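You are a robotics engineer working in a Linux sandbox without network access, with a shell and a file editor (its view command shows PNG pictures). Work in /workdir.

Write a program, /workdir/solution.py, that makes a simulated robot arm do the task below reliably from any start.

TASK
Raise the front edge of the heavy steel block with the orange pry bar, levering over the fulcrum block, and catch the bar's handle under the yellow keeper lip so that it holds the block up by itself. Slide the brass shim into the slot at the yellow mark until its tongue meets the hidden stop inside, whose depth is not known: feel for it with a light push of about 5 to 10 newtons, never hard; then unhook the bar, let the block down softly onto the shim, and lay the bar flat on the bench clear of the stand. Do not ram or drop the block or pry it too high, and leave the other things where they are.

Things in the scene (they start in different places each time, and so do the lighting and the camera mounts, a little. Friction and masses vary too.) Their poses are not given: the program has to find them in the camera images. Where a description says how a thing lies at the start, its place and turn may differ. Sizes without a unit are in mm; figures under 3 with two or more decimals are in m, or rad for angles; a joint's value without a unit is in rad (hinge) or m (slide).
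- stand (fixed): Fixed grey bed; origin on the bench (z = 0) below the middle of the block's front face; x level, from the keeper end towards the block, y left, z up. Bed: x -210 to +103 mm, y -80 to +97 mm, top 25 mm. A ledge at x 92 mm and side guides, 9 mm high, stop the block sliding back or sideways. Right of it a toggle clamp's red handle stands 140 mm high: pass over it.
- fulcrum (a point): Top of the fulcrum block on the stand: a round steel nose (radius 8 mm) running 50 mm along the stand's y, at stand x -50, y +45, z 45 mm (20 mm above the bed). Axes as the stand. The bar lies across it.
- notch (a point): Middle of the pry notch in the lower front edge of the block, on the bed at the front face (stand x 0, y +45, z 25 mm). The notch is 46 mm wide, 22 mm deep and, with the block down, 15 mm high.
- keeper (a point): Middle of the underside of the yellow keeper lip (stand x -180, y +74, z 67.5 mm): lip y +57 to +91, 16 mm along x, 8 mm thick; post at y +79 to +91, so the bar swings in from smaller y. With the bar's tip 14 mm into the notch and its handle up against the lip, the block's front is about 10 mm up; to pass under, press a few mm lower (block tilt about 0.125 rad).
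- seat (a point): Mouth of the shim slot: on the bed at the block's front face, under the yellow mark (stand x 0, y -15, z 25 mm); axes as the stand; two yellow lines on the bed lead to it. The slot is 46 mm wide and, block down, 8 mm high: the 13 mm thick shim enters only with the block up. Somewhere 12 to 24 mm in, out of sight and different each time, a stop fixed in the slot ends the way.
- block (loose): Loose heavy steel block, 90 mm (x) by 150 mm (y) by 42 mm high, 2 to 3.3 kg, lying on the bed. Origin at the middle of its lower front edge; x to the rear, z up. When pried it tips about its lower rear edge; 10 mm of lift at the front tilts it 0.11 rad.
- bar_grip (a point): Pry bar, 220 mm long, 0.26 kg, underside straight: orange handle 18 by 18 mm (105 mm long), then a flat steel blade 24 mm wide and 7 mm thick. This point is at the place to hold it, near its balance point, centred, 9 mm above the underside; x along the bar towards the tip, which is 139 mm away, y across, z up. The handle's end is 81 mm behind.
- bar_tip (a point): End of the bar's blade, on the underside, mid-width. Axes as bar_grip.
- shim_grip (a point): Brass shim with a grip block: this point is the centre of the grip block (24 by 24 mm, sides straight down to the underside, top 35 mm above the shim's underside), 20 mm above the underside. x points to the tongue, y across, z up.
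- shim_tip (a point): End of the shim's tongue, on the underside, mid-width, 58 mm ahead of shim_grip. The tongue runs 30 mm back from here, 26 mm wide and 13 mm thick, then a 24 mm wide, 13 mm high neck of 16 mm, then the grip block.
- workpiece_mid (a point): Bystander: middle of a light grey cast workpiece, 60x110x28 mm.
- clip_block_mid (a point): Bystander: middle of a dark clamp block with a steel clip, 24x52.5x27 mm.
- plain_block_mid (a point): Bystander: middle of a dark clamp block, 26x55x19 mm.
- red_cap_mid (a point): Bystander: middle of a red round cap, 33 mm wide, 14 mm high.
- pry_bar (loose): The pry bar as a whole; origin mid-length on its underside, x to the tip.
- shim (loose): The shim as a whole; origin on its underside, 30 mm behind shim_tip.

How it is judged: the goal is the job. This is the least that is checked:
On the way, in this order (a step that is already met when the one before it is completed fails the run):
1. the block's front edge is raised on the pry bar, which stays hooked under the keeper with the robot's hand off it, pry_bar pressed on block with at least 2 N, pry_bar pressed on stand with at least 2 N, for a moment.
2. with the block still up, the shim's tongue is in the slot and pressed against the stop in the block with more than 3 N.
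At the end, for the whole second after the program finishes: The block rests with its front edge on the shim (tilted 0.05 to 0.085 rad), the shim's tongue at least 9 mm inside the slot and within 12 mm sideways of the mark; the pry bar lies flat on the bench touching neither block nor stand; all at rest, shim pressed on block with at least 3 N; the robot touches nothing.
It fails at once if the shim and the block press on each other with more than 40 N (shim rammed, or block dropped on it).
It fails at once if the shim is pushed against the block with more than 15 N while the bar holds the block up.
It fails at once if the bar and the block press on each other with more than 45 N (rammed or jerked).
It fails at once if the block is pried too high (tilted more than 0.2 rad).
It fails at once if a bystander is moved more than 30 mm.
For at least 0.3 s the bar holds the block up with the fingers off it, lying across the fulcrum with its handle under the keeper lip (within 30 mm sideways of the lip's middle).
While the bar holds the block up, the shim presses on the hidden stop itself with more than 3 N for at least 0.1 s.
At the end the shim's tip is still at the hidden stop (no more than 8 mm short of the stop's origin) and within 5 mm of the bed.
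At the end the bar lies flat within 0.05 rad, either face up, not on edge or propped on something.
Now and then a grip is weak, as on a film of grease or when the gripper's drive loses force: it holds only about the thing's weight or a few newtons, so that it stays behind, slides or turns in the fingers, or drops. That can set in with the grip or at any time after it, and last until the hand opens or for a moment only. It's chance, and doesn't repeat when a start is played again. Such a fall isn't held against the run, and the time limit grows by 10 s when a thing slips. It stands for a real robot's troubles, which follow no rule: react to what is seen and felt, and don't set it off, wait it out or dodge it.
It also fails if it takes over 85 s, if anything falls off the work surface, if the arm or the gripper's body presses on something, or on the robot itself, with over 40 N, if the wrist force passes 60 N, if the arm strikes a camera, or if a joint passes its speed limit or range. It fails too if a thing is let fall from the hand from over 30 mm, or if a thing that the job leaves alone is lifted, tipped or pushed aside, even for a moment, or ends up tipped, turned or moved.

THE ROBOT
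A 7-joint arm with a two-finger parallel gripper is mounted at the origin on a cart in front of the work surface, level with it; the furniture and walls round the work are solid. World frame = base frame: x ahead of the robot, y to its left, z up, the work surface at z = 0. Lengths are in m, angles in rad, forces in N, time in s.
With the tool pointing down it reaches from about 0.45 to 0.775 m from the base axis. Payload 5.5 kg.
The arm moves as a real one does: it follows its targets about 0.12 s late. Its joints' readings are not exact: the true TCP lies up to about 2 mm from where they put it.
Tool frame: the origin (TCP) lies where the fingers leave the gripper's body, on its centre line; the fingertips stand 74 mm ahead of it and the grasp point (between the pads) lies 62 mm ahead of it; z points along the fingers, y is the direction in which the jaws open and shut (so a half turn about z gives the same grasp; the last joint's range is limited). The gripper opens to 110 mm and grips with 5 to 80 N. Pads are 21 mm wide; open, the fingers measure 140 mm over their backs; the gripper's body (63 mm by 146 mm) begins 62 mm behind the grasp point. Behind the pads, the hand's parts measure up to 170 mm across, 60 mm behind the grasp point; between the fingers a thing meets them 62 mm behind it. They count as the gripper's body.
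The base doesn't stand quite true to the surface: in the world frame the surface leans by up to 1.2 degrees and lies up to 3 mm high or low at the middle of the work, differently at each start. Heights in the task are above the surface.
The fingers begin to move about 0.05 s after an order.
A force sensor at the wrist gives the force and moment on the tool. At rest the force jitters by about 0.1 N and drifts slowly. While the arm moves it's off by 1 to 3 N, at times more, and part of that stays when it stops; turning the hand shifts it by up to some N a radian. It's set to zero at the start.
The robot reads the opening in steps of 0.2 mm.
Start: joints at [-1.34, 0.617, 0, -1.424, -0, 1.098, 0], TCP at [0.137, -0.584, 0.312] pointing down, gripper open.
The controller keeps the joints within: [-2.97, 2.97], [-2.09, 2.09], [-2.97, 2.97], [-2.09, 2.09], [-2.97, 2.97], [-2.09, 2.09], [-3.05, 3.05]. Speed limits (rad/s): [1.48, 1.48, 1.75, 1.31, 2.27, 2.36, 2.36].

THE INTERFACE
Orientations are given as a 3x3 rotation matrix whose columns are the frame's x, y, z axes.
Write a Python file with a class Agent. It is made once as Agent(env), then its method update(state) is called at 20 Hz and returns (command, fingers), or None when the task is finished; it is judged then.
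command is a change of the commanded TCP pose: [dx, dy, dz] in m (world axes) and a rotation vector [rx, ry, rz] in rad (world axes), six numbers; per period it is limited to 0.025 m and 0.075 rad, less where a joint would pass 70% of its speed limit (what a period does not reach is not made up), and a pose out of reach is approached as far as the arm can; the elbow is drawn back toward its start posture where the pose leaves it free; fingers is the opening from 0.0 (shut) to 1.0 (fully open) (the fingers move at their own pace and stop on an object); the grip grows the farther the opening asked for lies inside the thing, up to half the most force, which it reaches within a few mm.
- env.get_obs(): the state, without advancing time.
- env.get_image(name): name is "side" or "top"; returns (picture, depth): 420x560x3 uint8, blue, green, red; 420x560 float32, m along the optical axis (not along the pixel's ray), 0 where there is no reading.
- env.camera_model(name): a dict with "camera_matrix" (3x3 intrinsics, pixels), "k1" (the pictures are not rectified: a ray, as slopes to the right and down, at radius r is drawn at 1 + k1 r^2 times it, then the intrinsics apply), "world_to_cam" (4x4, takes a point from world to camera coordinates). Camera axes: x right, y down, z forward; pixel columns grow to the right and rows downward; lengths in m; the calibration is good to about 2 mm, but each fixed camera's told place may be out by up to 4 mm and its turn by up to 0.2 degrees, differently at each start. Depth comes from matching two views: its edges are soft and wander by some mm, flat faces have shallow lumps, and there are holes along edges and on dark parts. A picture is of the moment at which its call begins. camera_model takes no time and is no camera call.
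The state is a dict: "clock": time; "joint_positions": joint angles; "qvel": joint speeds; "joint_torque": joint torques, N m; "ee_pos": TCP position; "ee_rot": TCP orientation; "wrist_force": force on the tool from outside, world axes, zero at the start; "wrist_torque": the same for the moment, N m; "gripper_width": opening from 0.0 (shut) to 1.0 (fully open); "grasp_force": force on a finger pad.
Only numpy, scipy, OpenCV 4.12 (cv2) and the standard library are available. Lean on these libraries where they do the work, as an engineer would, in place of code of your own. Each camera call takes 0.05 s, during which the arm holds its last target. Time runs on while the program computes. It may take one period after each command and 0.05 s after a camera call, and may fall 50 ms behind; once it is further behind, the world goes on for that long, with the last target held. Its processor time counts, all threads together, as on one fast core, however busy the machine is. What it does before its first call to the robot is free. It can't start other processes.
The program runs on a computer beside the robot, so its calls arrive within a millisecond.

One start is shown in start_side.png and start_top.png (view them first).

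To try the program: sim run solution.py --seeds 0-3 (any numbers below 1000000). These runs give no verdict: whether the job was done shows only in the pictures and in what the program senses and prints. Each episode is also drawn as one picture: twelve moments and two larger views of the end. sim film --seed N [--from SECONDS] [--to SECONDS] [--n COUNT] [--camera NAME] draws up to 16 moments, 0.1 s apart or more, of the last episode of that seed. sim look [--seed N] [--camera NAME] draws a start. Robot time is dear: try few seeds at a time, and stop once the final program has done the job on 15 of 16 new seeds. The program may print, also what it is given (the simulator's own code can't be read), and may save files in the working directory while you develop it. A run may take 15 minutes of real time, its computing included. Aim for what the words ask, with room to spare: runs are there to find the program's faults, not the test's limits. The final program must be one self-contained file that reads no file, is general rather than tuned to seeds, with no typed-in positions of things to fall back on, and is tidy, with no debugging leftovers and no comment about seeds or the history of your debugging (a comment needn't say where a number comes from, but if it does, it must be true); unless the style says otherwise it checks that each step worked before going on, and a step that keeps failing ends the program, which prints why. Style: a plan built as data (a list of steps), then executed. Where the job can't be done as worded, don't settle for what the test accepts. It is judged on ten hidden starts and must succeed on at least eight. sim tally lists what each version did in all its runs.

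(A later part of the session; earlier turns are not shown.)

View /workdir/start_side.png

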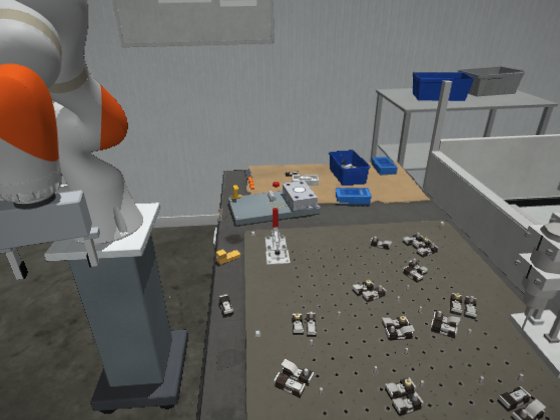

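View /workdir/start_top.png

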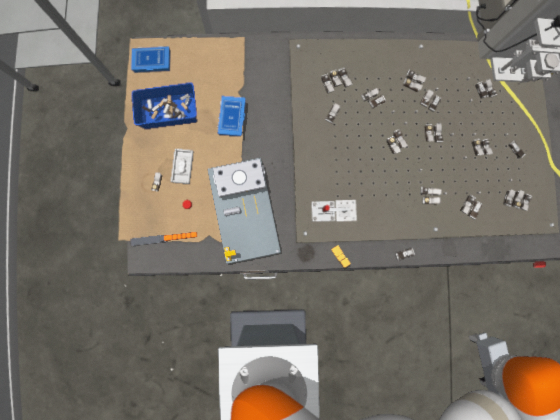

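View /workdir/pics/t.png

View /workdir/pics/film_10_0.png

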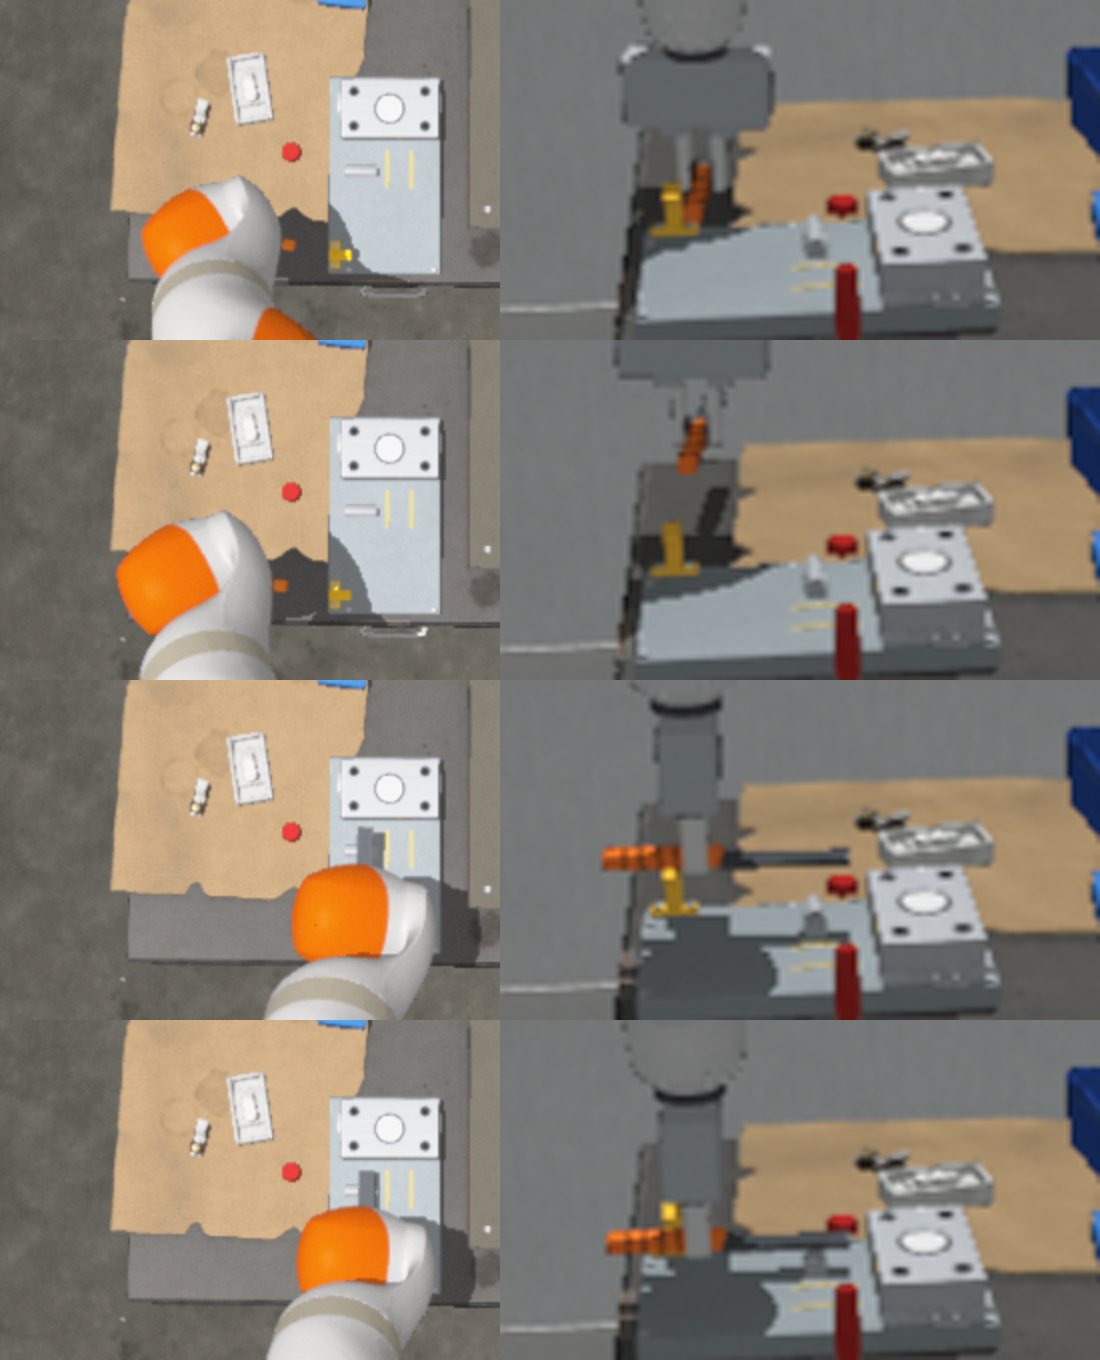

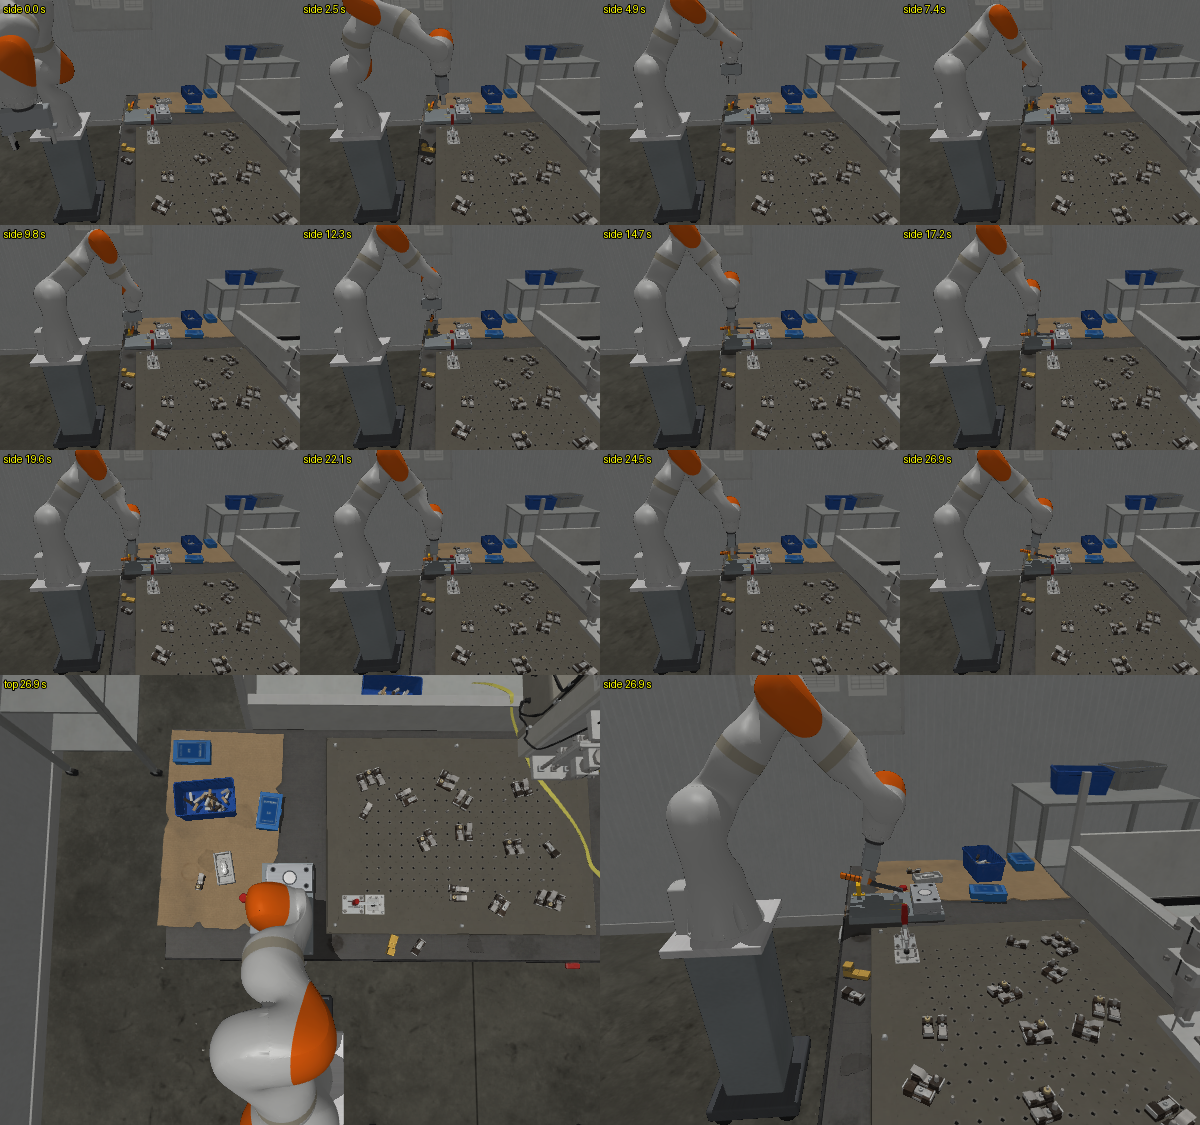

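```bash
cd /workdir; cat > solution.py <<'E'
"""Pry up a steel block, hook the bar, set a shim under the block and put the bar away.

The top camera places the bar and the shim relative to the stand; light touches then place
the stand relative to the arm. Poses are 4x4 matrices in the stand's frame unless noted.
The job is the list PLAN at the end of this file, which Agent executes.
"""
from collections import Counter, deque, namedtuple
from itertools import combinations, product

import cv2
import numpy as np
from numpy.linalg import inv, norm
from scipy import ndimage
from scipy.optimize import least_squares
from scipy.spatial.transform import Rotation

MM = 1e-3


class StepFailed(Exception):
    """A step's check was not met."""


def require(condition, complaint):
    if not condition:
        raise StepFailed(complaint)


# ---------------------------------------------------------------------------- geometry

def pose(xyz=(0, 0, 0), yaw=0.0, pitch=0.0, roll=0.0):
    """4x4 pose; a positive pitch dips the x axis."""
    T = np.eye(4)
    T[:3, :3] = Rotation.from_euler("ZYX", [yaw, pitch, roll]).as_matrix()
    T[:3, 3] = xyz
    return T


def shift(x=0.0, y=0.0, z=0.0):
    return pose((x, y, z))


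def at_height(T, z):
    return shift(z=z - T[2, 3]) @ T


def apply(T, points):
    return np.asarray(points) @ T[:3, :3].T + T[:3, 3]


def yaw_of(T):
    return np.arctan2(T[1, 0], T[0, 0])


def pitch_of(T):
    return -np.arcsin(T[2, 0])


def box(xs, ys, zs):
    """Corners of a box whose limits are given in mm; the first is lowest, the last highest."""
    return np.array(list(product(xs, ys, zs))) * MM


def over(corners, points, margin=0.0):
    """Which points lie within a box's plan view."""
    plan = np.asarray(points)[..., :2]
    return ((plan > corners[0, :2] - margin) & (plan < corners[-1, :2] + margin)).all(-1)


def line(start, end, count):
    """Points along a line whose ends are given in mm."""
    return np.linspace(start, end, count) * MM


# The stand and the block, in the stand's frame.
BED = box((-210, 103), (-80, 97), (0, 25))
BLOCK = box((0, 90), (-75, 75), (25, 67))
FULCRUM = box((-53, -47), (20, 70), (25, 45))
NOTCH = box((0, 22), (22, 68), (25, 40))
LIP = box((-188, -172), (57, 91), (67.5, 75.5))
KEEPER_FOOT = box((-203, -157), (77, 95), (25, 30))
BED_TOP = BED[-1, 2]
NOSE_AXIS, NOSE_RADIUS = np.array([-50, 45, 37]) * MM, 8 * MM
SLOT_Y = -15 * MM
STOP_DEPTHS = 12 * MM, 24 * MM
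CLAMP_HEIGHT = 140 * MM

# The bar and the shim, in the frames of bar_grip and shim_grip. `shape` is the coloured part,
# `hull` the whole, `grip` the hand's pose on it and `mark` a coloured spot clear of the fingers.
Thing = namedtuple("Thing", "name shape hull tip grip width mark")
BAR = Thing("bar", [box((-81, 24), (-9, 9), (-9, 9))], box((-81, 139), (-12, 12), (-9, 9)),
            np.array([139, 0, -9]) * MM, shift(x=3 * MM, z=5 * MM), 18 * MM, (-72 * MM, 0, 0))
SHIM = Thing("shim", [box((-12, 12), (-12, 12), (-20, 15)), box((-12, 58), (-13, 13), (-20, -7))],
             box((-12, 58), (-13, 13), (-20, 15)),
             np.array([58, 0, -20]) * MM, shift(z=-2 * MM), 24 * MM, (52 * MM, 0, -12 * MM))
BAR_WEIGHT = 0.26 * 9.81
BAR_BALANCE = 10 * MM

# How the bar is worked on the fulcrum.
BITE = 13 * MM          # depth of the tip in the notch with the bar level
ENTRY_PITCH = 0.295     # the blade is midway between the bed and the notch's roof, block down
EXIT_PITCH = 0.22       # the same with the block on the shim
DOWN_PITCH = 0.245      # the blade touches the roof, block down
SHIMMED_PITCH = 0.105   # the same with the block on the shim
HOOKED_PITCH = 0.033    # the handle is up against the lip
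PASS_PITCH = 0.005      # the handle passes under the lip
FREE_YAW, HOOKED_YAW = 0.035, -0.11


def lever(pitch, yaw, bite=BITE, lift=0.0):
    """Pose of the bar on the fulcrum's nose (or `lift` above it), aimed at the notch."""
    overhang = bite - NOSE_AXIS[0] - NOSE_RADIUS * pitch
    return (pose(NOSE_AXIS, pitch=pitch) @ pose((overhang, 0, NOSE_RADIUS + lift), yaw=yaw)
            @ pose(-BAR.tip))


def rocked(T, angle):
    """A pose turned about the fulcrum's nose; a positive angle raises the handle's side."""
    return pose(NOSE_AXIS, pitch=angle) @ pose(-NOSE_AXIS) @ T @ shift(x=-NOSE_RADIUS * angle)


def in_notch(bar):
    x, y, z = apply(bar, BAR.tip)
    return 2 * MM < x < 27 * MM and NOTCH[0, 1] < y < NOTCH[-1, 1] and z < 55 * MM


def under_lip(bar):
    x, y, z = apply(bar, (-55 * MM, 9 * MM, 9 * MM))
    return in_notch(bar) and y > LIP[0, 1] and z < LIP[-1, 2]


def bar_poses(flat):
    """The ways in which a bar whose plan view is known can be at rest."""
    along = np.arange(BAR.hull[0, 0], BAR.hull[-1, 0], 2 * MM)
    ground = np.zeros_like(along)
    for part, side in product((BED, FULCRUM, BLOCK), (-8 * MM, 8 * MM)):
        ground[over(part, apply(flat, [(s, side, 0) for s in along]))] = part[-1, 2]
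    steps = np.flatnonzero(np.diff(ground))
    supports = sorted({0, len(along) - 1, *steps, *(steps + 1)})
    chords = [np.polyfit(along[[i, j]], ground[[i, j]], 1) for i, j in combinations(supports, 2)
              if along[i] < BAR_BALANCE < along[j]]
    slope, height = max(chords, key=lambda chord: np.polyval(chord, BAR_BALANCE))
    poses = [at_height(flat @ pose(pitch=-np.arctan(slope)), height - BAR.tip[2])]
    for pitch in (HOOKED_PITCH, SHIMMED_PITCH, DOWN_PITCH):
        z = (NOSE_AXIS[2] + (NOSE_RADIUS - BAR.tip[2]) / np.cos(pitch)
             + (NOSE_AXIS[0] - flat[0, 3]) * np.tan(pitch))
        levered = pose((*flat[:2, 3], z), pitch=pitch) @ pose(yaw=yaw_of(flat))
        if under_lip(levered) if pitch == HOOKED_PITCH else in_notch(levered):
            poses.append(levered)
    return poses


# ------------------------------------------------------------------------------ vision

class View:
    """Averaged pictures of one camera, with projections to and from a chosen frame."""

    def __init__(self, env, name, frames):
        shots = [env.get_image(name) for _ in range(frames)]
        depths = np.array([depth for _, depth in shots])
        readings = (depths > 0).sum(0)
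        self.depth = np.where(readings > 0, depths.sum(0) / np.maximum(readings, 1), np.nan)
        self.image = np.mean([image for image, _ in shots], axis=0, dtype=np.float32)
        self.hsv = cv2.cvtColor(self.image / 255, cv2.COLOR_BGR2HSV)
        model = env.camera_model(name)
        self.K, self.k1 = np.array(model["camera_matrix"]), model["k1"]
        self.to_cam = np.array(model["world_to_cam"])

    def enter(self, frame):
        """Work from now on in `frame`, which is given in the present one."""
        self.to_cam = self.to_cam @ frame
        return self

    def project(self, points):
        cam = apply(self.to_cam, points)
        slopes = cam[..., :2] / cam[..., 2:]
        slopes = slopes * (1 + self.k1 * (slopes ** 2).sum(-1, keepdims=True))
        return slopes * np.diag(self.K)[:2] + self.K[:2, 2]

    def measure(self, rows, cols):
        """The 3D points at the given pixels, NaN where there is no reading."""
        pixels = np.c_[cols, rows].astype(float)[:, None]
        slopes = cv2.undistortPoints(pixels, self.K, np.array([self.k1, 0, 0, 0]))[:, 0]
        rays = np.c_[slopes, np.ones(len(slopes))]
        return apply(inv(self.to_cam), rays * self.depth[rows, cols, None])

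    def cloud(self, mask=True):
        """The 3D points of all the pixels in a mask that have a reading."""
        rows, cols = np.nonzero(mask & np.isfinite(self.depth))
        return self.measure(rows, cols) if len(rows) else np.empty((0, 3))

    def heights_at(self, points):
        """Measured heights at the pixels where the 3D points are drawn."""
        limit = np.array(self.depth.shape[::-1]) - 1
        cols, rows = np.clip(np.rint(self.project(points)).astype(int), 0, limit).T
        return self.measure(rows, cols)[:, 2]

    def colours_at(self, points):
        """Colours, interpolated, where a 2D array of 3D points is drawn."""
        return cv2.remap(self.image, self.project(points).astype(np.float32), None, cv2.INTER_LINEAR)

    def silhouette(self, boxes):
        mask = np.zeros(self.depth.shape, np.uint8)
        for corners in boxes:
            cv2.fillConvexPoly(mask, cv2.convexHull(np.rint(self.project(corners)).astype(np.int32)), 1)
        return mask > 0

    def vivid(self):
        """Mask of the orange, brass and yellow pixels; glare makes brass paler but yellower."""
        hue, saturation, value = cv2.split(self.hsv)
        least = np.interp(hue, [38, 50], [0.48, 0.35])
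        return (hue > 12) & (hue < 70) & (saturation > least) & (value > 0.25)


def surface_slope(view):
    """(dz/dx, dz/dy) of the work surface in the world, from its largest grey flat."""
    points = view.cloud(view.hsv[..., 1] < 0.28)[::13]
    points = points[(np.abs(points[:, 2]) < 0.045) & (points[:, 0] > 0.3)]
    terms = np.c_[points[:, :2], np.ones(len(points))]
    plane = np.array([0, 0, np.median(points[:, 2])])
    for scale in (6 * MM, 3 * MM):
        plane = least_squares(lambda p: terms @ p - points[:, 2], plane, lambda p: terms.copy(),
                              loss="arctan", f_scale=scale).x
    return plane[:2]


def rough_stand(view):
    """Planar pose of the stand, from matching its relief against a height map."""
    cell, half = 5 * MM, 130
    points = view.cloud()
    points = points[(np.abs(points[:, :2]).max(1) < (half - 1) * cell) & (points[:, 2] > -0.04)]
    cols, rows = np.rint(points[:, :2] / cell).astype(int).T + half
    heights = np.zeros((2 * half, 2 * half), np.float32)
    heights[rows, cols] = np.minimum(points[:, 2], 0.15)
    low, high = BED[0, :2] - 20 * MM, BED[-1, :2] + 20 * MM
    grid = np.dstack(np.meshgrid(np.arange(low[0], high[0], cell), np.arange(low[1], high[1], cell)))
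    relief = np.zeros(grid.shape[:2], np.float32)
    for part in (BED, BLOCK):
        relief[over(part, grid)] = part[-1, 2]
    matches = []
    for degrees in range(-90, 91, 4):
        turn = cv2.getRotationMatrix2D((half, half), degrees, 1)
        turned = cv2.warpAffine(heights, turn, heights.shape)
        squares = cv2.matchTemplate(turned, relief, cv2.TM_SQDIFF) / relief.size
        means = cv2.matchTemplate(turned, np.ones_like(relief), cv2.TM_CCORR) / relief.size
        variance, _, at, _ = cv2.minMaxLoc(squares - (means - relief.mean()) ** 2)
        origin = (np.array(at) - half) * cell - low
        matches.append((np.sqrt(variance), pose(yaw=np.radians(degrees)) @ shift(*origin)))
    error, stand = min(matches, key=lambda match: match[0])
    require(error < 14 * MM, "the stand is not in view")
    return stand


def find_stand(view):
    """Pose of the stand in the view's frame, which must be level with the bench."""
    stand = rough_stand(view)
    free_bed = box(range(-190, -80, 4), range(-60, 35, 4), [25])
    stand[2, 3] = np.nanmedian(view.heights_at(apply(stand, free_bed))) - BED_TOP
    # The bed is bluer than all round it: its edges are where that channel falls off.
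    points = np.vstack([line((-145, 97, 25), (95, 97, 25), 35),
                        line((-195, -80, 25), (-10, -80, 25), 35),
                        line((-210, -65, 25), (-210, 45, 25), 35)])
    normals = np.repeat([(0, 1, 0), (0, -1, 0), (-1, 0, 0)], 35, axis=0)
    terms = np.c_[normals[:, :2], np.cross(points, normals)[:, 2]]
    for reach in (14 * MM, 6 * MM):
        steps = np.arange(-reach, reach, 0.25 * MM)
        blue = view.colours_at(apply(stand, points[:, None] + steps[:, None] * normals[:, None]))[..., 0]
        offsets = steps[ndimage.gaussian_filter1d(blue, 6, order=1).argmin(1)]
        fit = least_squares(lambda p: terms @ p - offsets, np.zeros(3), loss="soft_l1", f_scale=MM)
        stand = stand @ pose((*fit.x[:2], 0), yaw=fit.x[2])
    require(np.median(np.abs(fit.fun)) < 2 * MM, "the bed's outline does not fit the picture")
    return stand


Blob = namedtuple("Blob", "outline pose")


def find_blobs(view):
    """The coloured patches near the bench other than the keeper, with their middles and long axes."""
    vivid = view.vivid()
    keeper = ndimage.binary_dilation(view.silhouette([LIP, KEEPER_FOOT]), iterations=2)
    count, labels, stats, _ = cv2.connectedComponentsWithStats(vivid.astype(np.uint8))
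    blobs = []
    for label in range(1, count):
        if not 80 < stats[label, cv2.CC_STAT_AREA] < 500:
            continue
        mask = labels == label
        points = view.cloud(mask & ~keeper)
        if len(points) < 50 or not -0.02 < np.median(points[:, 2]) < 0.12:
            continue
        outline = np.vstack([np.argwhere(np.diff(mask, axis=0) & ~keeper[1:])[:, ::-1] + (0, 0.5),
                             np.argwhere(np.diff(mask, axis=1) & ~keeper[:, 1:])[:, ::-1] + (0.5, 0)])
        middle = np.median(points, axis=0)
        axis = np.linalg.eigh(np.cov(points[:, :2].T))[1][:, -1]
        blobs.append(Blob(outline, pose(middle, yaw=np.arctan2(axis[1], axis[0]))))
    return blobs


def outline_distance(view, shape, T, pixels):
    """Signed distance of pixels from the outline of a union of boxes at pose T."""
    distances = []
    for corners in shape:
        drawn = view.project(apply(T, corners))
        hull = drawn[cv2.convexHull(drawn.astype(np.float32), returnPoints=False)[:, 0]]
        sides = np.roll(hull, -1, 0) - hull
        normals = sides[:, ::-1] * (1, -1) / norm(sides, axis=1, keepdims=True)
        distances.append((pixels @ normals.T - (hull * normals).sum(1)).max(1))
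    return np.min(distances, 0)


def fit_outline(view, thing, guess, blob):
    """Slide and turn a thing on the level until it covers a blob: (error in pixels, pose)."""
    def moved(p):
        return pose(guess[:3, 3] + (p[0], p[1], 0), yaw=p[2]) @ pose(-guess[:3, 3]) @ guess

    fit = least_squares(lambda p: outline_distance(view, thing.shape, moved(p), blob.outline),
                        np.zeros(3), x_scale=(0.01, 0.01, 0.2), loss="soft_l1", max_nfev=8)
    return np.sqrt(np.mean(fit.fun ** 2)), moved(fit.x)


def both_ways(view, thing, blobs):
    """(blob, level pose) for either heading of a thing on the blob that has its outline."""
    corners = np.vstack(thing.shape)
    middle = (corners[:, 0].min() + corners[:, 0].max()) / 2
    fits = [(*fit_outline(view, thing, blob.pose @ shift(-middle, 0, -5 * MM), blob), blob)
            for blob in blobs]
    error, flat, blob = min(fits, key=lambda fit: fit[0], default=(np.inf, None, None))
    require(error < 0.85, f"the {thing.name} is not to be seen")
    return [(blob, flat), (blob, flat @ pose((2 * middle, 0, 0), yaw=np.pi))]


def bar_misfit(view, bar):
    """How badly a pose of the bar explains the handle's height and the look of the blade."""
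    top = apply(bar, line((-40, 0, 9), (15, 0, 9), 20))
    height_error = abs(np.nanmedian(view.heights_at(top) - top[:, 2]))
    strips = [line((40, y, -2), (130, y, -2), 30) for y in (0, -19, 19)]
    blade, right, left = view.colours_at(apply(bar, strips))
    stands_out = np.minimum(norm(blade - right, axis=1), norm(blade - left, axis=1)) > 7
    steely = (blade[:, 0] > 0.9 * blade[:, 2]) & (blade.max(1) < 190)
    return height_error / (30 * MM) - np.mean(stands_out & steely)


def find_bar(view, blobs, resting_pitch):
    """Pose of the bar; `resting_pitch` is its pitch if it lies in the notch unhooked."""
    poses = [fit_outline(view, BAR, guess, blob)[1]
             for blob, flat in both_ways(view, BAR, blobs) for guess in bar_poses(flat, resting_pitch)]
    return min(poses, key=lambda bar: bar_misfit(view, bar))


def find_shim(view, blobs):
    """Pose of the shim, which must be upright: its grip block is the higher end."""
    def rise(shim):
        block, tongue = line((-6, 0, 15), (6, 0, 15), 5), line((30, 0, -7), (52, 0, -7), 8)
        return (np.nanmedian(view.heights_at(apply(shim, block)))
                - np.nanmedian(view.heights_at(apply(shim, tongue))))

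    blob, shim = max(both_ways(view, SHIM, blobs), key=lambda way: rise(way[1]))
    require(rise(shim) > 6 * MM, "the shim is not upright")
    ground = BED_TOP if over(BED, apply(shim, (15 * MM, 0, 0))) else 0
    return fit_outline(view, SHIM, at_height(shim, ground - SHIM.tip[2]), blob)[1]


def block_height(view):
    """Measured height of the front half of the block's top."""
    return np.nanmean(view.heights_at(box(range(15, 46, 3), range(-60, 61, 3), [70])))


def find_obstacles(view, loose):
    """Points on whatever stands on the bench, except the (thing, pose) pairs in `loose`."""
    points = view.cloud()[::2]
    points = points[(points[:, 2] > 20 * MM) & (points[:, 2] < 0.17) & (norm(points, axis=1) < 0.55)]
    points = points[~over(BED, points, 8 * MM)]
    for thing, T in loose:
        points = points[~over(thing.hull, apply(inv(T), points), 12 * MM)]
    # Depth rounds off the clamp's thin red handle, so that gets its known height.
    hue, saturation, _ = cv2.split(view.hsv)
    red = view.cloud(((hue < 10) | (hue > 345)) & (saturation > 0.5))
    clamp = red[(red[:, 2] > 0.05) & (red[:, 2] < 0.17)] * (1, 1, 0) + (0, 0, CLAMP_HEIGHT)
    stand = [list(product(*np.linspace(part[0, :2], part[-1, :2], 12).T, [part[-1, 2]]))
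             for part in (BED, FULCRUM, LIP, BLOCK + (0, 0, 10 * MM))]
    return np.vstack([points, clamp, *stand])


# ------------------------------------------------------------------------------ motion

PERIOD = 0.05
LAG = 0.12
FULL_OPENING = 110 * MM
NEAREST_REACH, MID_REACH = 0.44, 0.6
# The hand's frame is at the grasp point, with z up the fingers and the jaws along y.
HAND_IN_TOOL = pose((0, 0, 62 * MM), pitch=np.pi)
FINGERS = box((-12, 12), (-38, 38), (-12, 62))
GRIPPER_BODY = box((-32, 32), (-85, 85), (60, 160))
CLEAR_HEIGHT = CLAMP_HEIGHT + 40 * MM

Pace = namedtuple("Pace", "speed turn_rate acceleration")
FAST = Pace(0.45, 1.2, 1.6)
CARRY = Pace(0.25, 1.2, 0.8)
GENTLE = Pace(0.025, 0.25, 0.2)


class Arm:
    """Guarded moves of the hand. Each is a generator that yields once per control period."""

    def __init__(self, state):
        self.state = state
        self.stand = np.eye(4)              # the stand's pose in the world, as the arm finds it
        self.target = self.sent = self.hand()
        self.opening = FULL_OPENING
        self.watch = None                   # a check to be made every period

    def hand(self):
        tool = np.eye(4)
        tool[:3, :3], tool[:3, 3] = self.state["ee_rot"], self.state["ee_pos"]
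        return inv(self.stand) @ tool @ HAND_IN_TOOL

    def aim(self):
        return inv(self.stand) @ self.target

    def force(self):
        return self.stand[:3, :3].T @ self.state["wrist_force"]

    def width(self):
        return self.state["gripper_width"] * FULL_OPENING

    def command(self):
        """What to send to the controller in order to reach the present target."""
        old, new = self.sent @ inv(HAND_IN_TOOL), self.target @ inv(HAND_IN_TOOL)
        self.sent = self.target
        turn = Rotation.from_matrix(new[:3, :3] @ old[:3, :3].T).as_rotvec()
        return np.r_[new[:3, 3] - old[:3, 3], turn], self.opening / FULL_OPENING

    def tick(self, target):
        self.target = self.stand @ target
        yield
        if self.watch:
            self.watch()

    def wait(self, seconds):
        """Hold still; returns the mean force over the last few periods."""
        forces = deque(maxlen=3)
        for _ in range(round(seconds / PERIOD)):
            yield from self.tick(self.aim())
            forces.append(self.force())
        return np.mean(forces, axis=0)

    def path(self, waypoints, pace, swing=False):
        """Poses, one per period, through blended waypoints: straight, or swinging round the base."""
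        knots = []
        for T in waypoints:
            world = self.stand @ T
            x, y, z = world[:3, 3]
            bearing = np.arctan2(y, x)
            yaw, pitch, roll = Rotation.from_matrix(world[:3, :3]).as_euler("ZYX")
            yaw = np.unwrap([bearing, yaw])[1]      # the turn that the last joint can make
            place = (np.hypot(x, y), bearing * 0.55) if swing else (x, y)
            knots.append((*place, z, yaw, pitch, roll))
        legs = np.diff(knots, axis=0)
        lengths, angles = norm(legs[:, :3], axis=1), norm(legs[:, 3:], axis=1)
        durations = np.pi / 2 * np.max([lengths / pace.speed, angles / pace.turn_rate,
                                        np.sqrt(2 * (lengths + 0.1 * angles) / pace.acceleration),
                                        np.full(len(legs), PERIOD)], axis=0)
        overlaps = 0.25 * np.minimum(durations[:-1], durations[1:])
        starts = np.r_[0, np.cumsum(durations[:-1] - overlaps)]
        for time in np.arange(PERIOD, starts[-1] + durations[-1] + PERIOD, PERIOD):
            progress = (1 - np.cos(np.pi * np.clip((time - starts) / durations, 0, 1))) / 2
            a, b, z, yaw, pitch, roll = knots[0] + progress @ legs
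            place = (a * np.cos(b / 0.55), a * np.sin(b / 0.55)) if swing else (a, b)
            yield inv(self.stand) @ pose((*place, z), yaw, pitch, roll)

    def move(self, *waypoints, pace=CARRY, swing=False, limit=15.0):
        """Pass through waypoints; stops and fails if the force changes by more than `limit`."""
        before = self.force()
        trail = deque([self.hand()], maxlen=3)
        for target in self.path([self.aim(), *waypoints], pace, swing):
            yield from self.tick(target)
            trail.append(self.hand())
            change = norm(self.force() - before)
            if change > limit:
                yield from self.tick(trail[0])
                raise StepFailed(f"met an unexpected force of {change:.0f} N")

    def settle(self):
        """Come to rest in free air, and make up for any motion that the controller cut short."""
        yield from self.wait(0.2)
        while np.abs(self.state["qvel"]).max() > 0.01:
            yield from self.wait(PERIOD)
        wanted = self.aim()
        error = inv(wanted) @ self.hand()
        if norm(error[:3, 3]) > 1.5 * MM or Rotation.from_matrix(error[:3, :3]).magnitude() > 0.01:
            self.target = self.sent = self.stand @ self.hand()
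            yield from self.move(wanted)
            yield from self.wait(0.3)
            require(norm((self.hand() - wanted)[:3, 3]) < 2 * MM, "the place is out of reach")

    def touch(self, direction, reach, speed, threshold=2.0):
        """Creep along a direction until something resists, and stop there; returns the hand's pose."""
        direction, start = np.array(direction), self.aim()
        resting = yield from self.wait(0.2)
        recent = deque([-resting @ direction], maxlen=12)
        for distance in np.arange(0, reach, speed * PERIOD)[1:]:
            before = self.hand()
            yield from self.tick(pose(direction * distance) @ start)
            resistance = -self.force() @ direction
            if resistance - np.median(recent) > threshold:
                contact = pose(direction * ((before - start)[:3, 3] @ direction)) @ start
                yield from self.tick(pose(-direction * speed * LAG) @ contact)
                yield from self.tick(contact)
                return contact
            recent.append(resistance)
        raise StepFailed("felt nothing where a contact was due")


# ----------------------------------------------------------------------------- the job

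DOWN, AHEAD, LEFT = (0, 0, -1), (1, 0, 0), (0, 1, 0)
STOP_FORCE = 7.0


class Job:
    """What is known about the scene, and the steps of the plan."""

    def __init__(self, env, arm):
        self.env, self.arm = env, arm
        self.seen_stand = None          # the stand's pose in the world, as the top camera has it
        self.bar = self.shim = None     # where they were last seen or let go
        self.bar_home = None
        self.obstacles = None
        self.block_down = None          # block_height() before prying
        self.block_tilt = 0.0
        self.held = None                # the Thing in the hand
        self.grip = None                # the hand's pose on it
        self.idle_force = 0.0           # upward force reading of an empty hand at the lever
        self.pass_pitch = PASS_PITCH
        self.bench_felt = self.stand_felt = self.shim_seated = False

    # Seeing

    def survey(self):
        top, side = View(self.env, "top", 4), View(self.env, "side", 1)
        slope = (surface_slope(top) + surface_slope(side)) / 2
        level = pose((MID_REACH, 0, 0), pitch=-slope[0], roll=slope[1])
        stand = find_stand(top.enter(level))
        self.seen_stand = level @ stand
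        # The bench is known to lie nearer to z = 0 than the camera can tell.
        self.arm.stand = level @ at_height(stand, 0.3 * stand[2, 3])
        blobs = find_blobs(top.enter(stand))
        self.bar = self.bar_home = find_bar(top, blobs, DOWN_PITCH)
        self.shim = find_shim(top, blobs)
        self.block_down = block_height(top)
        self.obstacles = find_obstacles(top, [(BAR, self.bar), (SHIM, self.shim)])
        yield from self.arm.wait(PERIOD)

    def look(self, *things):
        """Update the block's tilt and the poses of the given things."""
        top = View(self.env, "top", 3).enter(self.seen_stand)
        self.block_tilt = (block_height(top) - self.block_down) / (62 * MM)
        blobs = find_blobs(top)
        for thing in things:
            if thing is BAR:
                self.bar = find_bar(top, blobs, SHIMMED_PITCH if self.shim_seated else DOWN_PITCH)
            else:
                self.shim = find_shim(top, blobs)

    def stand_aside(self, place):
        """Swing the arm out of the top camera's view of a place."""
        here, there = (apply(self.arm.stand, T[:3, 3]) for T in (self.arm.aim(), place))
        now, hidden = np.arctan2(here[1], here[0]), np.arctan2(there[1], there[0])
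        bearing = min(hidden - 0.6, hidden + 0.6, key=lambda b: abs(b - now) + 0.2 * abs(b))
        aside = inv(self.arm.stand) @ pose(yaw=bearing) @ shift(x=0.5)
        yield from self.travel(pose((*aside[:2, 3], CLEAR_HEIGHT), yaw=yaw_of(self.arm.aim())))

    # Handling

    def carried(self):
        """Pose of the thing in the hand."""
        return self.arm.aim() @ inv(self.grip)

    def check_grip(self):
        require(self.arm.width() > self.held.width / 2, f"the {self.held.name} has left the fingers")
        require(self.arm.state["grasp_force"] > 15, f"the grip on the {self.held.name} has gone weak")

    def check_hang(self):
        """Confirm with the side camera that the thing has not swung in the fingers."""
        side = View(self.env, "side", 1).enter(self.arm.stand)
        mark = side.project(apply(self.arm.hand() @ inv(self.grip), self.held.mark))
        distances = norm(np.argwhere(side.vivid())[:, ::-1] - mark, axis=1)
        require((distances < 3).any(), f"the {self.held.name} has turned in the fingers")

    def travel(self, goal):
        """Take the empty hand up, across and down to a pose."""
        start = self.arm.aim()
        within_stand = over(BED, start[:3, 3]) and over(BED, goal[:3, 3])
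        height = 0.11 if within_stand else CLEAR_HEIGHT
        yield from self.arm.move(at_height(start, max(height, start[2, 3])),
                                 at_height(goal, max(height, goal[2, 3])), goal, pace=FAST, swing=True)
        yield from self.arm.settle()

    def grasp(self, thing, where):
        self.arm.opening = thing.width + (10 if over(BED, where[:3, 3]) and thing is SHIM else 16) * MM
        goal = where @ thing.grip
        if norm((self.arm.aim() - goal)[:3, 3]) > 10 * MM:
            yield from self.travel(shift(z=4 * MM) @ goal)
        yield from self.arm.move(goal, pace=GENTLE, limit=5)
        self.idle_force = (yield from self.arm.wait(0.25))[2]
        while self.arm.opening > thing.width - 2 * MM:
            self.arm.opening -= 3 * MM
            yield from self.arm.wait(PERIOD)
        self.arm.opening = 0.0
        yield from self.arm.wait(0.25)
        self.held, self.grip = thing, thing.grip
        require(abs(self.arm.width() - thing.width) < 2 * MM, f"the fingers missed the {thing.name}")
        self.arm.watch = self.check_grip

    def release(self):
        if self.held is BAR:
            self.bar = self.carried()
        else:
            self.shim = self.carried()
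        self.arm.opening = max(self.arm.width(), self.held.width) + 9 * MM
        self.arm.watch = self.held = None
        yield from self.arm.wait(0.3)

    def carry(self, *places):
        """Lift the thing in the hand just clear of what is in the way, and take it over the places."""
        start = self.arm.aim()
        route = [pose(start[:3, 3], yaw=yaw_of(start))] + [place @ self.grip for place in places]
        height = BED_TOP + 10 * MM - apply(inv(self.grip), self.held.tip)[2]
        for T in list(self.arm.path(route, FAST))[::2]:
            near = apply(inv(pose((*T[:2, 3], 0), yaw=yaw_of(T))), self.obstacles)
            for part in (apply(inv(self.grip), self.held.hull), GRIPPER_BODY):
                below = near[over(part, near, 10 * MM), 2]
                height = max(height, below.max(initial=0) + 12 * MM - part[0, 2])
        lifted, *onward = [at_height(T, height) for T in route]
        yield from self.arm.move(lifted)
        if self.arm.watch:
            yield from self.arm.wait(0.15)
            self.check_hang()
        yield from self.arm.move(*onward)

    def carry_bar(self, goal):
        """Carry the bar, turning it at the stand, so that its blade keeps away from other things."""
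        start = self.carried()
        at_stand, away = sorted((start, goal), key=lambda T: not over(BED, T[:3, 3]))
        between = pose(0.8 * at_stand[:3, 3] + 0.2 * away[:3, 3],
                       yaw=0.4 * yaw_of(at_stand) + 0.6 * yaw_of(away))
        yield from self.carry(between, pose(goal[:3, 3], yaw=yaw_of(goal)))

    def set_down(self, place):
        """Lower the thing until it is borne, firmly enough to level it in the fingers, and let go."""
        yield from self.arm.move(shift(z=12 * MM) @ place @ self.grip)
        yield from self.arm.touch(DOWN, 20 * MM, 0.01, threshold=6.0)
        yield from self.release()

    # Raising the block

    def feel_bench(self):
        """Learn the bench's height with the fingertips, either side of the bar."""
        self.arm.opening = BAR.width + 26 * MM
        grip = self.bar @ BAR.grip
        yield from self.travel(shift(z=12 * MM) @ grip)
        contact = yield from self.arm.touch(DOWN, 24 * MM, 0.004)
        self.arm.stand = self.arm.stand @ shift(z=contact[2, 3] + FINGERS[0, 2])
        self.bench_felt = True

    def grasp_bar(self):
        yield from self.grasp(BAR, self.bar)

    def feel_fulcrum(self):
        """Lay the blade on the fulcrum, short of the block, which gives the stand's height."""
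        above = lever(0, 0.15, bite=-15 * MM, lift=4 * MM)
        yield from self.carry_bar(above)
        yield from self.arm.move(above @ self.grip)
        yield from self.arm.settle()
        self.check_hang()
        yield from self.arm.touch(DOWN, 8 * MM, 0.006)
        error = apply(self.carried(), BAR.tip)[2] - FULCRUM[-1, 2]
        require(abs(error) < 2.5 * MM, "the bar has shifted in the fingers")
        self.arm.stand = self.arm.stand @ shift(z=error)

    def feel_stand(self):
        """Touch the block with the tip and the lip with the handle, which gives the stand's place."""
        yield from self.arm.move(lever(0, 0.15, bite=-13 * MM, lift=11 * MM) @ self.grip)
        yield from self.arm.touch(AHEAD, 26 * MM, 0.008)
        ahead = apply(self.carried(), BAR.hull)[:, 0].max()
        yield from self.arm.move(shift(x=-5 * MM) @ self.arm.aim(),
                                 lever(0, 0.05, bite=ahead - 5 * MM, lift=14 * MM) @ self.grip)
        yield from self.arm.touch(LEFT, 24 * MM, 0.008)
        left = BAR.width / 2 - apply(inv(self.carried()), (LIP[-1, 0] + ahead, *LIP[0, 1:]))[1]
        # The camera's error also displaced the grip along the bar, as it lay when it was taken.
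        cos, sin = np.clip(self.bar[0, 0], -1, 0.5), self.bar[1, 0]
        error = np.array([(ahead + left * sin) / (1 - cos), left])
        self.arm.stand = self.arm.stand @ shift(*error)
        self.grip = shift(x=ahead - error[0]) @ self.grip
        self.stand_felt = True

    def insert_bar(self):
        if not in_notch(self.carried()):
            yield from self.arm.move(lever(ENTRY_PITCH, FREE_YAW, -5 * MM, lift=MM) @ self.grip)
            self.idle_force = (yield from self.arm.wait(0.35))[2] + BAR_WEIGHT
        yield from self.arm.move(lever(ENTRY_PITCH, FREE_YAW, lift=0.5 * MM) @ self.grip,
                                 pace=GENTLE, limit=6)

    def load(self):
        """How hard the hand presses the handle down."""
        return self.arm.force()[2] - self.idle_force

    def press_handle(self):
        """Rock the handle down until it can pass under the lip, feeling the block's weight."""
        start, pitch = self.arm.aim(), pitch_of(self.carried())
        angle = self.pass_pitch - pitch
        peak = 0.0
        for phase in np.linspace(0, np.pi, 10 + round(100 * abs(angle))):
            yield from self.arm.tick(rocked(start, angle * (1 - np.cos(phase)) / 2))
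            peak = max(peak, self.load())
            require(self.load() > 0.6 * peak - 4, "the handle has slid up in the fingers")
        yield from self.arm.wait(0.2)
        require(self.load() > 4.5, "the bar does not carry the block")

    def swing_handle(self, yaw):
        try:
            yield from self.arm.move(lever(self.pass_pitch, yaw) @ self.grip, pace=GENTLE, limit=28)
        except StepFailed:
            self.pass_pitch = PASS_PITCH - 0.012
            raise
        yield from self.arm.wait(0.15)
        require(self.load() > 4, "the handle has slid up in the fingers")

    def ease_handle(self, rate=0.05):
        """Let the handle rise slowly until something else takes the load; returns the bar's pitch."""
        start = self.arm.aim()
        for angle in np.arange(0, ENTRY_PITCH, rate * PERIOD):
            yield from self.arm.tick(rocked(start, angle))
            if self.load() < 1.0:
                yield from self.arm.tick(rocked(start, max(angle - rate * LAG, 0)))
                break
        return pitch_of(self.carried())

    def hook_bar(self):
        yield from self.swing_handle(HOOKED_YAW)
        pitch = yield from self.ease_handle()
        require(abs(pitch - HOOKED_PITCH) < 0.04, "the lip did not catch the handle")
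        yield from self.release()

    def check_hooked(self):
        left_at = self.bar
        yield from self.travel(at_height(self.shim @ SHIM.grip, CLEAR_HEIGHT))
        self.look(BAR)
        require(under_lip(self.bar) and self.block_tilt > 0.07, "the bar does not hold the block up")
        if norm((self.bar - left_at)[:2, 3]) < 4 * MM:
            self.bar = left_at

    # Setting the shim

    def grasp_shim(self):
        yield from self.grasp(SHIM, self.shim)

    def shim_in_lane(self, depth, lift=0.0):
        """Pose of the shim on the bed, in line with the slot, with its tip `depth` inside."""
        return shift(depth, SLOT_Y - MM, BED_TOP + lift) @ pose(-SHIM.tip)

    def bring_shim(self):
        """Put the shim down before the slot; touching the bed shows whether it is held true."""
        before_slot = self.shim_in_lane(-14 * MM)
        if over(BLOCK, apply(self.shim, SHIM.tip), 12 * MM):
            yield from self.arm.move(shift(z=MM) @ self.arm.aim(), shift(z=MM) @ before_slot @ self.grip)
        if over(BED, self.shim[:3, 3]):
            yield from self.carry(before_slot)
        else:
            # Join the lane at the end farthest from the toggle clamp that is within reach.
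            lane = [self.shim_in_lane(depth) for depth in np.arange(-0.125, -0.02, 0.005)]
            reachable = [T for T in lane if norm((self.arm.stand @ T)[:2, 3]) > NEAREST_REACH]
            yield from self.carry(*reachable[:1], before_slot)
        yield from self.arm.move(shift(z=8 * MM) @ before_slot @ self.grip)
        yield from self.arm.touch(DOWN, 13 * MM, 0.007)
        error = apply(self.carried(), SHIM.tip)[2] - BED_TOP
        require(abs(error) < 3 * MM, "the shim has shifted in the fingers")
        self.grip = shift(z=error) @ self.grip

    def seat_shim(self):
        """Slide the shim in, just off the bed, and lean lightly on the stop."""
        margin, hover = 5 * MM, 0.8 * MM
        yield from self.arm.move(shift(z=hover) @ self.arm.aim())
        yield from self.arm.wait(0.15)
        yield from self.arm.move(self.shim_in_lane(STOP_DEPTHS[0] - margin, hover) @ self.grip,
                                 pace=GENTLE, limit=4)
        idle = (yield from self.arm.wait(0.25))[0]
        contact = yield from self.arm.touch(AHEAD, np.ptp(STOP_DEPTHS) + 2 * margin, 0.0035, 1.5)
        advance, steady = 0.0, 0
        for _ in range(round(4 / PERIOD)):
            push = idle - self.arm.force()[0]
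            steady = steady + 1 if abs(push - STOP_FORCE) < 1.7 else 0
            if steady >= 8 or advance > 5 * MM:
                break
            advance += 0.015 * MM * (STOP_FORCE - push)
            yield from self.arm.tick(shift(x=advance) @ contact)
        require(steady >= 8, "the shim did not come up firmly against the stop")
        yield from self.arm.move(shift(-0.7 * MM, 0, -hover) @ self.arm.aim(), pace=GENTLE)
        yield from self.arm.wait(0.15)
        yield from self.release()
        self.shim_seated = True

    # Letting the block down

    def unhook_bar(self):
        yield from self.press_handle()
        yield from self.swing_handle(FREE_YAW)

    def lower_block(self):
        pitch = yield from self.ease_handle()
        require(abs(pitch - SHIMMED_PITCH) < 0.045, "the block did not come down on the shim as due")

    def withdraw_bar(self):
        yield from self.arm.move(lever(EXIT_PITCH, FREE_YAW, lift=1.5 * MM) @ self.grip,
                                 lever(EXIT_PITCH, FREE_YAW, -11 * MM, lift=2 * MM) @ self.grip,
                                 pace=Pace(0.05, 0.3, 0.3))

    def lay_bar_down(self):
        yield from self.carry_bar(self.bar_home)
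        yield from self.set_down(self.bar_home)

    def check_result(self):
        yield from self.stand_aside(pose((self.bar[:3, 3] + self.shim[:3, 3]) / 2))
        self.look(BAR, SHIM)
        require(self.bar_put_away(), "the bar does not lie on the bench clear of the stand")
        depth, side, _ = apply(self.shim, SHIM.tip)
        require(depth > 8 * MM and abs(side - SLOT_Y) < 10 * MM, "the shim is not in the slot")
        require(0.025 < self.block_tilt < 0.11, "the block does not rest on the shim")

    # Conditions that make steps needless

    def bar_in_notch(self):
        return in_notch(self.carried() if self.held is BAR else self.bar)

    def bar_hooked(self):
        return under_lip(self.bar)

    def bar_put_away(self):
        axis = apply(self.bar, line((-81, 0, 0), (139, 0, 0), 45))
        return self.held is None and not over(BED, axis, 14 * MM).any()

    # Recovering from a failed step

    def let_go(self):
        """Leave whatever is still in the fingers at the nearest place that bears it."""
        self.arm.watch = None
        yield from self.arm.wait(0.3)
        if self.held and self.arm.width() > self.held.width / 2:
            now = self.carried()
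            if self.held is BAR and in_notch(now):
                yield from self.ease_handle(rate=0.08)
            elif self.held is BAR:
                across_fulcrum = bar_poses(lever(0, 0.25, bite=-15 * MM), DOWN_PITCH)[0]
                yield from self.put_at_nearest(self.bar_home, across_fulcrum)
            elif not over(BLOCK, apply(now, SHIM.tip), 20 * MM):
                yield from self.put_at_nearest(self.shim, self.shim_in_lane(-60 * MM))
        if self.held:
            yield from self.release()

    def put_at_nearest(self, *places):
        now = self.carried()
        place = min(places, key=lambda T: norm((T - now)[:2, 3]))
        if norm((place - now)[:2, 3]) > 5 * MM:
            yield from self.carry(place)
        yield from self.set_down(place)

    def refind_bar(self):
        yield from self.let_go()
        yield from self.stand_aside(self.bar)
        self.look(BAR)

    def refind_shim(self):
        yield from self.let_go()
        yield from self.stand_aside(self.shim)
        self.look(SHIM)


# ---------------------------------------------------------------------------- the plan

# When a step fails, its `recovery` is carried out and the plan resumes at the step named there.
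# A step is passed over when `needless` says that the scene does not call for it.
Step = namedtuple("Step", "name action recovery needless", defaults=[lambda job: False])
Recovery = namedtuple("Recovery", "action resume_at")
LOOK_AGAIN = Recovery(Job.let_go, "survey the bench")
PRY_AGAIN = Recovery(Job.refind_bar, "feel for the bench")
SHIM_AGAIN = Recovery(Job.refind_shim, "grasp the shim")
CLEAR_AGAIN = Recovery(Job.refind_bar, "grasp the bar again")
MAX_FAILURES = 3

PLAN = [
    Step("survey the bench", Job.survey, LOOK_AGAIN),
    Step("feel for the bench", Job.feel_bench, PRY_AGAIN, lambda job: job.bench_felt),
    Step("grasp the bar", Job.grasp_bar, PRY_AGAIN),
    Step("feel for the fulcrum", Job.feel_fulcrum, PRY_AGAIN, Job.bar_in_notch),
    Step("feel for the block and keeper", Job.feel_stand, PRY_AGAIN, lambda job: job.stand_felt),
    Step("put the tip in the notch", Job.insert_bar, PRY_AGAIN, Job.bar_hooked),
    Step("pry the block up", Job.press_handle, PRY_AGAIN),
    Step("hook the bar", Job.hook_bar, PRY_AGAIN),
    Step("see that the bar holds", Job.check_hooked, PRY_AGAIN),
    Step("grasp the shim", Job.grasp_shim, SHIM_AGAIN),
    Step("bring the shim to the slot", Job.bring_shim, SHIM_AGAIN),
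    Step("slide the shim to the stop", Job.seat_shim, SHIM_AGAIN),
    Step("grasp the bar again", Job.grasp_bar, CLEAR_AGAIN, Job.bar_put_away),
    Step("unhook the bar", Job.unhook_bar, CLEAR_AGAIN, lambda job: not job.bar_hooked()),
    Step("let the block down", Job.lower_block, CLEAR_AGAIN, lambda job: not job.bar_hooked()),
    Step("draw the bar out", Job.withdraw_bar, CLEAR_AGAIN, lambda job: not job.bar_in_notch()),
    Step("lay the bar on the bench", Job.lay_bar_down, CLEAR_AGAIN, Job.bar_put_away),
    Step("see that all is in place", Job.check_result, CLEAR_AGAIN),
]


class Agent:
    def __init__(self, env):
        self.arm = Arm(env.get_obs())
        self.job = Job(env, self.arm)
        self.run = self.execute(PLAN)

    def update(self, state):
        self.arm.state = state
        try:
            next(self.run)
        except StopIteration:
            return None
        return self.arm.command()

    def execute(self, plan):
        names = [step.name for step in plan]
        failures = Counter()
        index, recovering = 0, False
        while index < len(plan):
            step = plan[index]
            try:
                if recovering:
                    yield from step.recovery.action(self.job)
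                    index, recovering = names.index(step.recovery.resume_at), False
                    continue
                if not step.needless(self.job):
                    yield from step.action(self.job)
                index += 1
            except StepFailed as failure:
                failures[step.name] += 1
                if failures[step.name] >= MAX_FAILURES:
                    print(f"Giving up: could not {step.name}: {failure}.")
                    return
                print(f"Could not {step.name}: {failure}. Trying again.")
                recovering = True
        print("Done: the block rests on the shim and the bar lies on the bench.")
E
python3 - <<'E'
s=open('/workdir/solution.py').read()
s=s.replace('def bar_poses(flat):\n    """The ways in which a bar whose plan view is known can be at rest."""','def bar_poses(flat, resting_pitch):\n    """The ways in which a bar with a known plan view can rest: lying loose, or with its tip in the notch."""')
s=s.replace("(HOOKED_PITCH, SHIMMED_PITCH, DOWN_PITCH):","(HOOKED_PITCH, resting_pitch):")
open('/workdir/solution.py','w').write(s)
E
cat > parts/devtail.py <<'E'

# ---- development logging wrapper
import pickle as _pk, time as _tm
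_Base=Agent
class _Env:
    def __init__(s,env,out): s.e=env;s.out=out
    def get_obs(s): return s.e.get_obs()
    def camera_model(s,n): return s.e.camera_model(n)
    def get_image(s,n):
        r=s.e.get_image(n);s.out(('img',s.e.get_obs()['clock'],n,r,s.e.camera_model(n)));return r
def _f(T): return '(%.1f %.1f %.1f y%.3f p%.3f)'%(*(T[:3,3]*1e3),yaw_of(T),pitch_of(T))
_look=Job.look
def _l(s,*t):
    try:_look(s,*t)
    finally:print('   look: tilt %.3f bar'%s.block_tilt,_f(s.bar),'tip',(apply(s.bar,BAR.tip)*1e3).round(1),'shimtip',(apply(s.shim,SHIM.tip)*1e3).round(1))
Job.look=_l
class Agent(_Base):
    def __init__(s,env):
        s.key='%05d_%d'%(abs(env.camera_model('top')['world_to_cam'][0][3])*1e6%1e5,_tm.time()%1e5)
        s.f=open('/workdir/data/r%s.pkl'%s.key,'wb');print('log',s.key)
        super().__init__(_Env(env,s.out));s.last=None;s.S=None;s.times=[]
    def out(s,r): s.f.write(_pk.dumps(r));s.f.flush()
    def update(s,st):
        r=super().update(st);g=s.run;names=[]
        while g is not None and hasattr(g,'gi_code'): names.append(g.gi_code.co_name);g=g.gi_yieldfrom
        a=s.arm;s.names=names
        if s.S is not None and not np.allclose(s.S,a.stand): print('   stand moved',((inv(s.S)@a.stand)[:3,3]*1e3).round(1),'grip x %.1f'%(s.job.grip[0,3]*1e3) if s.job.held else '')
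        s.S=a.stand
        if names[1:2]!=s.last:
            s.last=names[1:2];s.times.append('%s %.1f'%(''.join(s.last),st['clock']))
            if 'refind' in ''.join(s.last):print('   at',st['clock'])
        s.out(('st',st['clock'],'/'.join(names[1:]),a.hand(),a.aim(),a.force(),a.stand[:3,:3].T@st['wrist_torque'],a.width(),st['grasp_force'],s.job.idle_force,st['joint_positions'],a.stand,s.job.seen_stand))
        if r is None:print('  ',', '.join(s.times))
        return s.tamper(r,st) if r else r
    def tamper(s,r,st): return r
E
cat > lg.py <<'E'
import pickle,sys,glob,numpy as np
from solution import *
def load(k):
    f=open(glob.glob(f'data/r*{k}*.pkl')[-1],'rb');L=[]
    while 1:
        try:L.append(pickle.load(f))
        except Exception:return L
if __name__=='__main__':
    a,b,n=float(sys.argv[2]),float(sys.argv[3]),int(sys.argv[4])
    for r in [r for r in load(sys.argv[1]) if r[0]=='st' and a<=r[1]<=b][::n]:
        T=r[3];print('%.2f %s %.1f %.1f %.1f y%.3f p%.3f F %.1f %.1f %.1f M %.2f %.2f %.2f w%.1f g%.0f L%.1f'%(r[1],'/'.join(x[:7] for x in r[2].split('/')[:-1]),*(T[:3,3]*1e3),yaw_of(T),pitch_of(T),*r[5],*r[6],r[7]*1e3,r[8],r[5][2]-r[9]))
E
cat > v6.py <<'E'
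from solution import *;import solution,time,sys
from off import Env
bm=solution.bar_misfit
def b(v,T):
    r=bm(v,T);print('  [yaw %.2f p %.2f: %.2f]'%(yaw_of(T),pitch_of(T),r),end='');return r
solution.bar_misfit=b
for i in range(8):
    e=Env(i);j=Job(e,Arm(e.d['st']));t=time.process_time();next(j.survey())
    print(i,(j.bar[:3,3]*1e3).round(1),(j.shim[:3,3]*1e3).round(1),round(yaw_of(j.shim),2),len(j.obstacles),(j.obstacles[:,2]==.14).sum(),round(time.process_time()-t,2))
E
python3 v6.py
```

```text
  [yaw 1.44 p -0.00: -0.82]  [yaw -1.69 p -0.15: 0.28]0 [-161.5  232.1    9. ] [-197.1 -342.9   20. ] -0.26 3646 15 0.91
  [yaw 1.40 p -0.00: -0.89]  [yaw -1.74 p -0.17: 0.44]1 [-141.4  219.7    9. ] [-280.9 -201.2   20. ] -0.28 3487 19 0.96
  [yaw 1.07 p -0.00: -0.93]  [yaw -2.07 p -0.00: -0.18]2 [-158.9  241.     9. ] [-210.8 -355.1   20. ] -0.14 3525 19 0.99
  [yaw 1.40 p -0.00: -0.98]  [yaw -1.74 p -0.16: 0.23]3 [-81.3 225.7   9. ] [-233.6 -246.4   20. ] 0.31 3800 14 0.95
  [yaw 1.80 p -0.00: -0.84]  [yaw -1.34 p -0.15: 0.43]4 [-172.2  238.6    9. ] [-242.5 -243.4   20. ] -0.07 3227 23 0.94
  [yaw 1.24 p -0.00: -0.85]  [yaw -1.90 p -0.18: 0.54]5 [-144.   206.2    9. ] [-242.4 -225.1   20. ] 0.31 3054 21 0.97
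  [yaw 1.45 p -0.00: -0.90]  [yaw -1.70 p -0.15: -0.03]6 [-117.8  238.8    9. ] [-241.  -194.5   20. ] 0.21 3246 11 0.94
  [yaw 1.60 p -0.00: -0.94]  [yaw -1.54 p -0.14: 0.36]7 [-180.8  249.3    9. ] [-242.  -312.2   20. ] 0.02 3326 25 0.98
```

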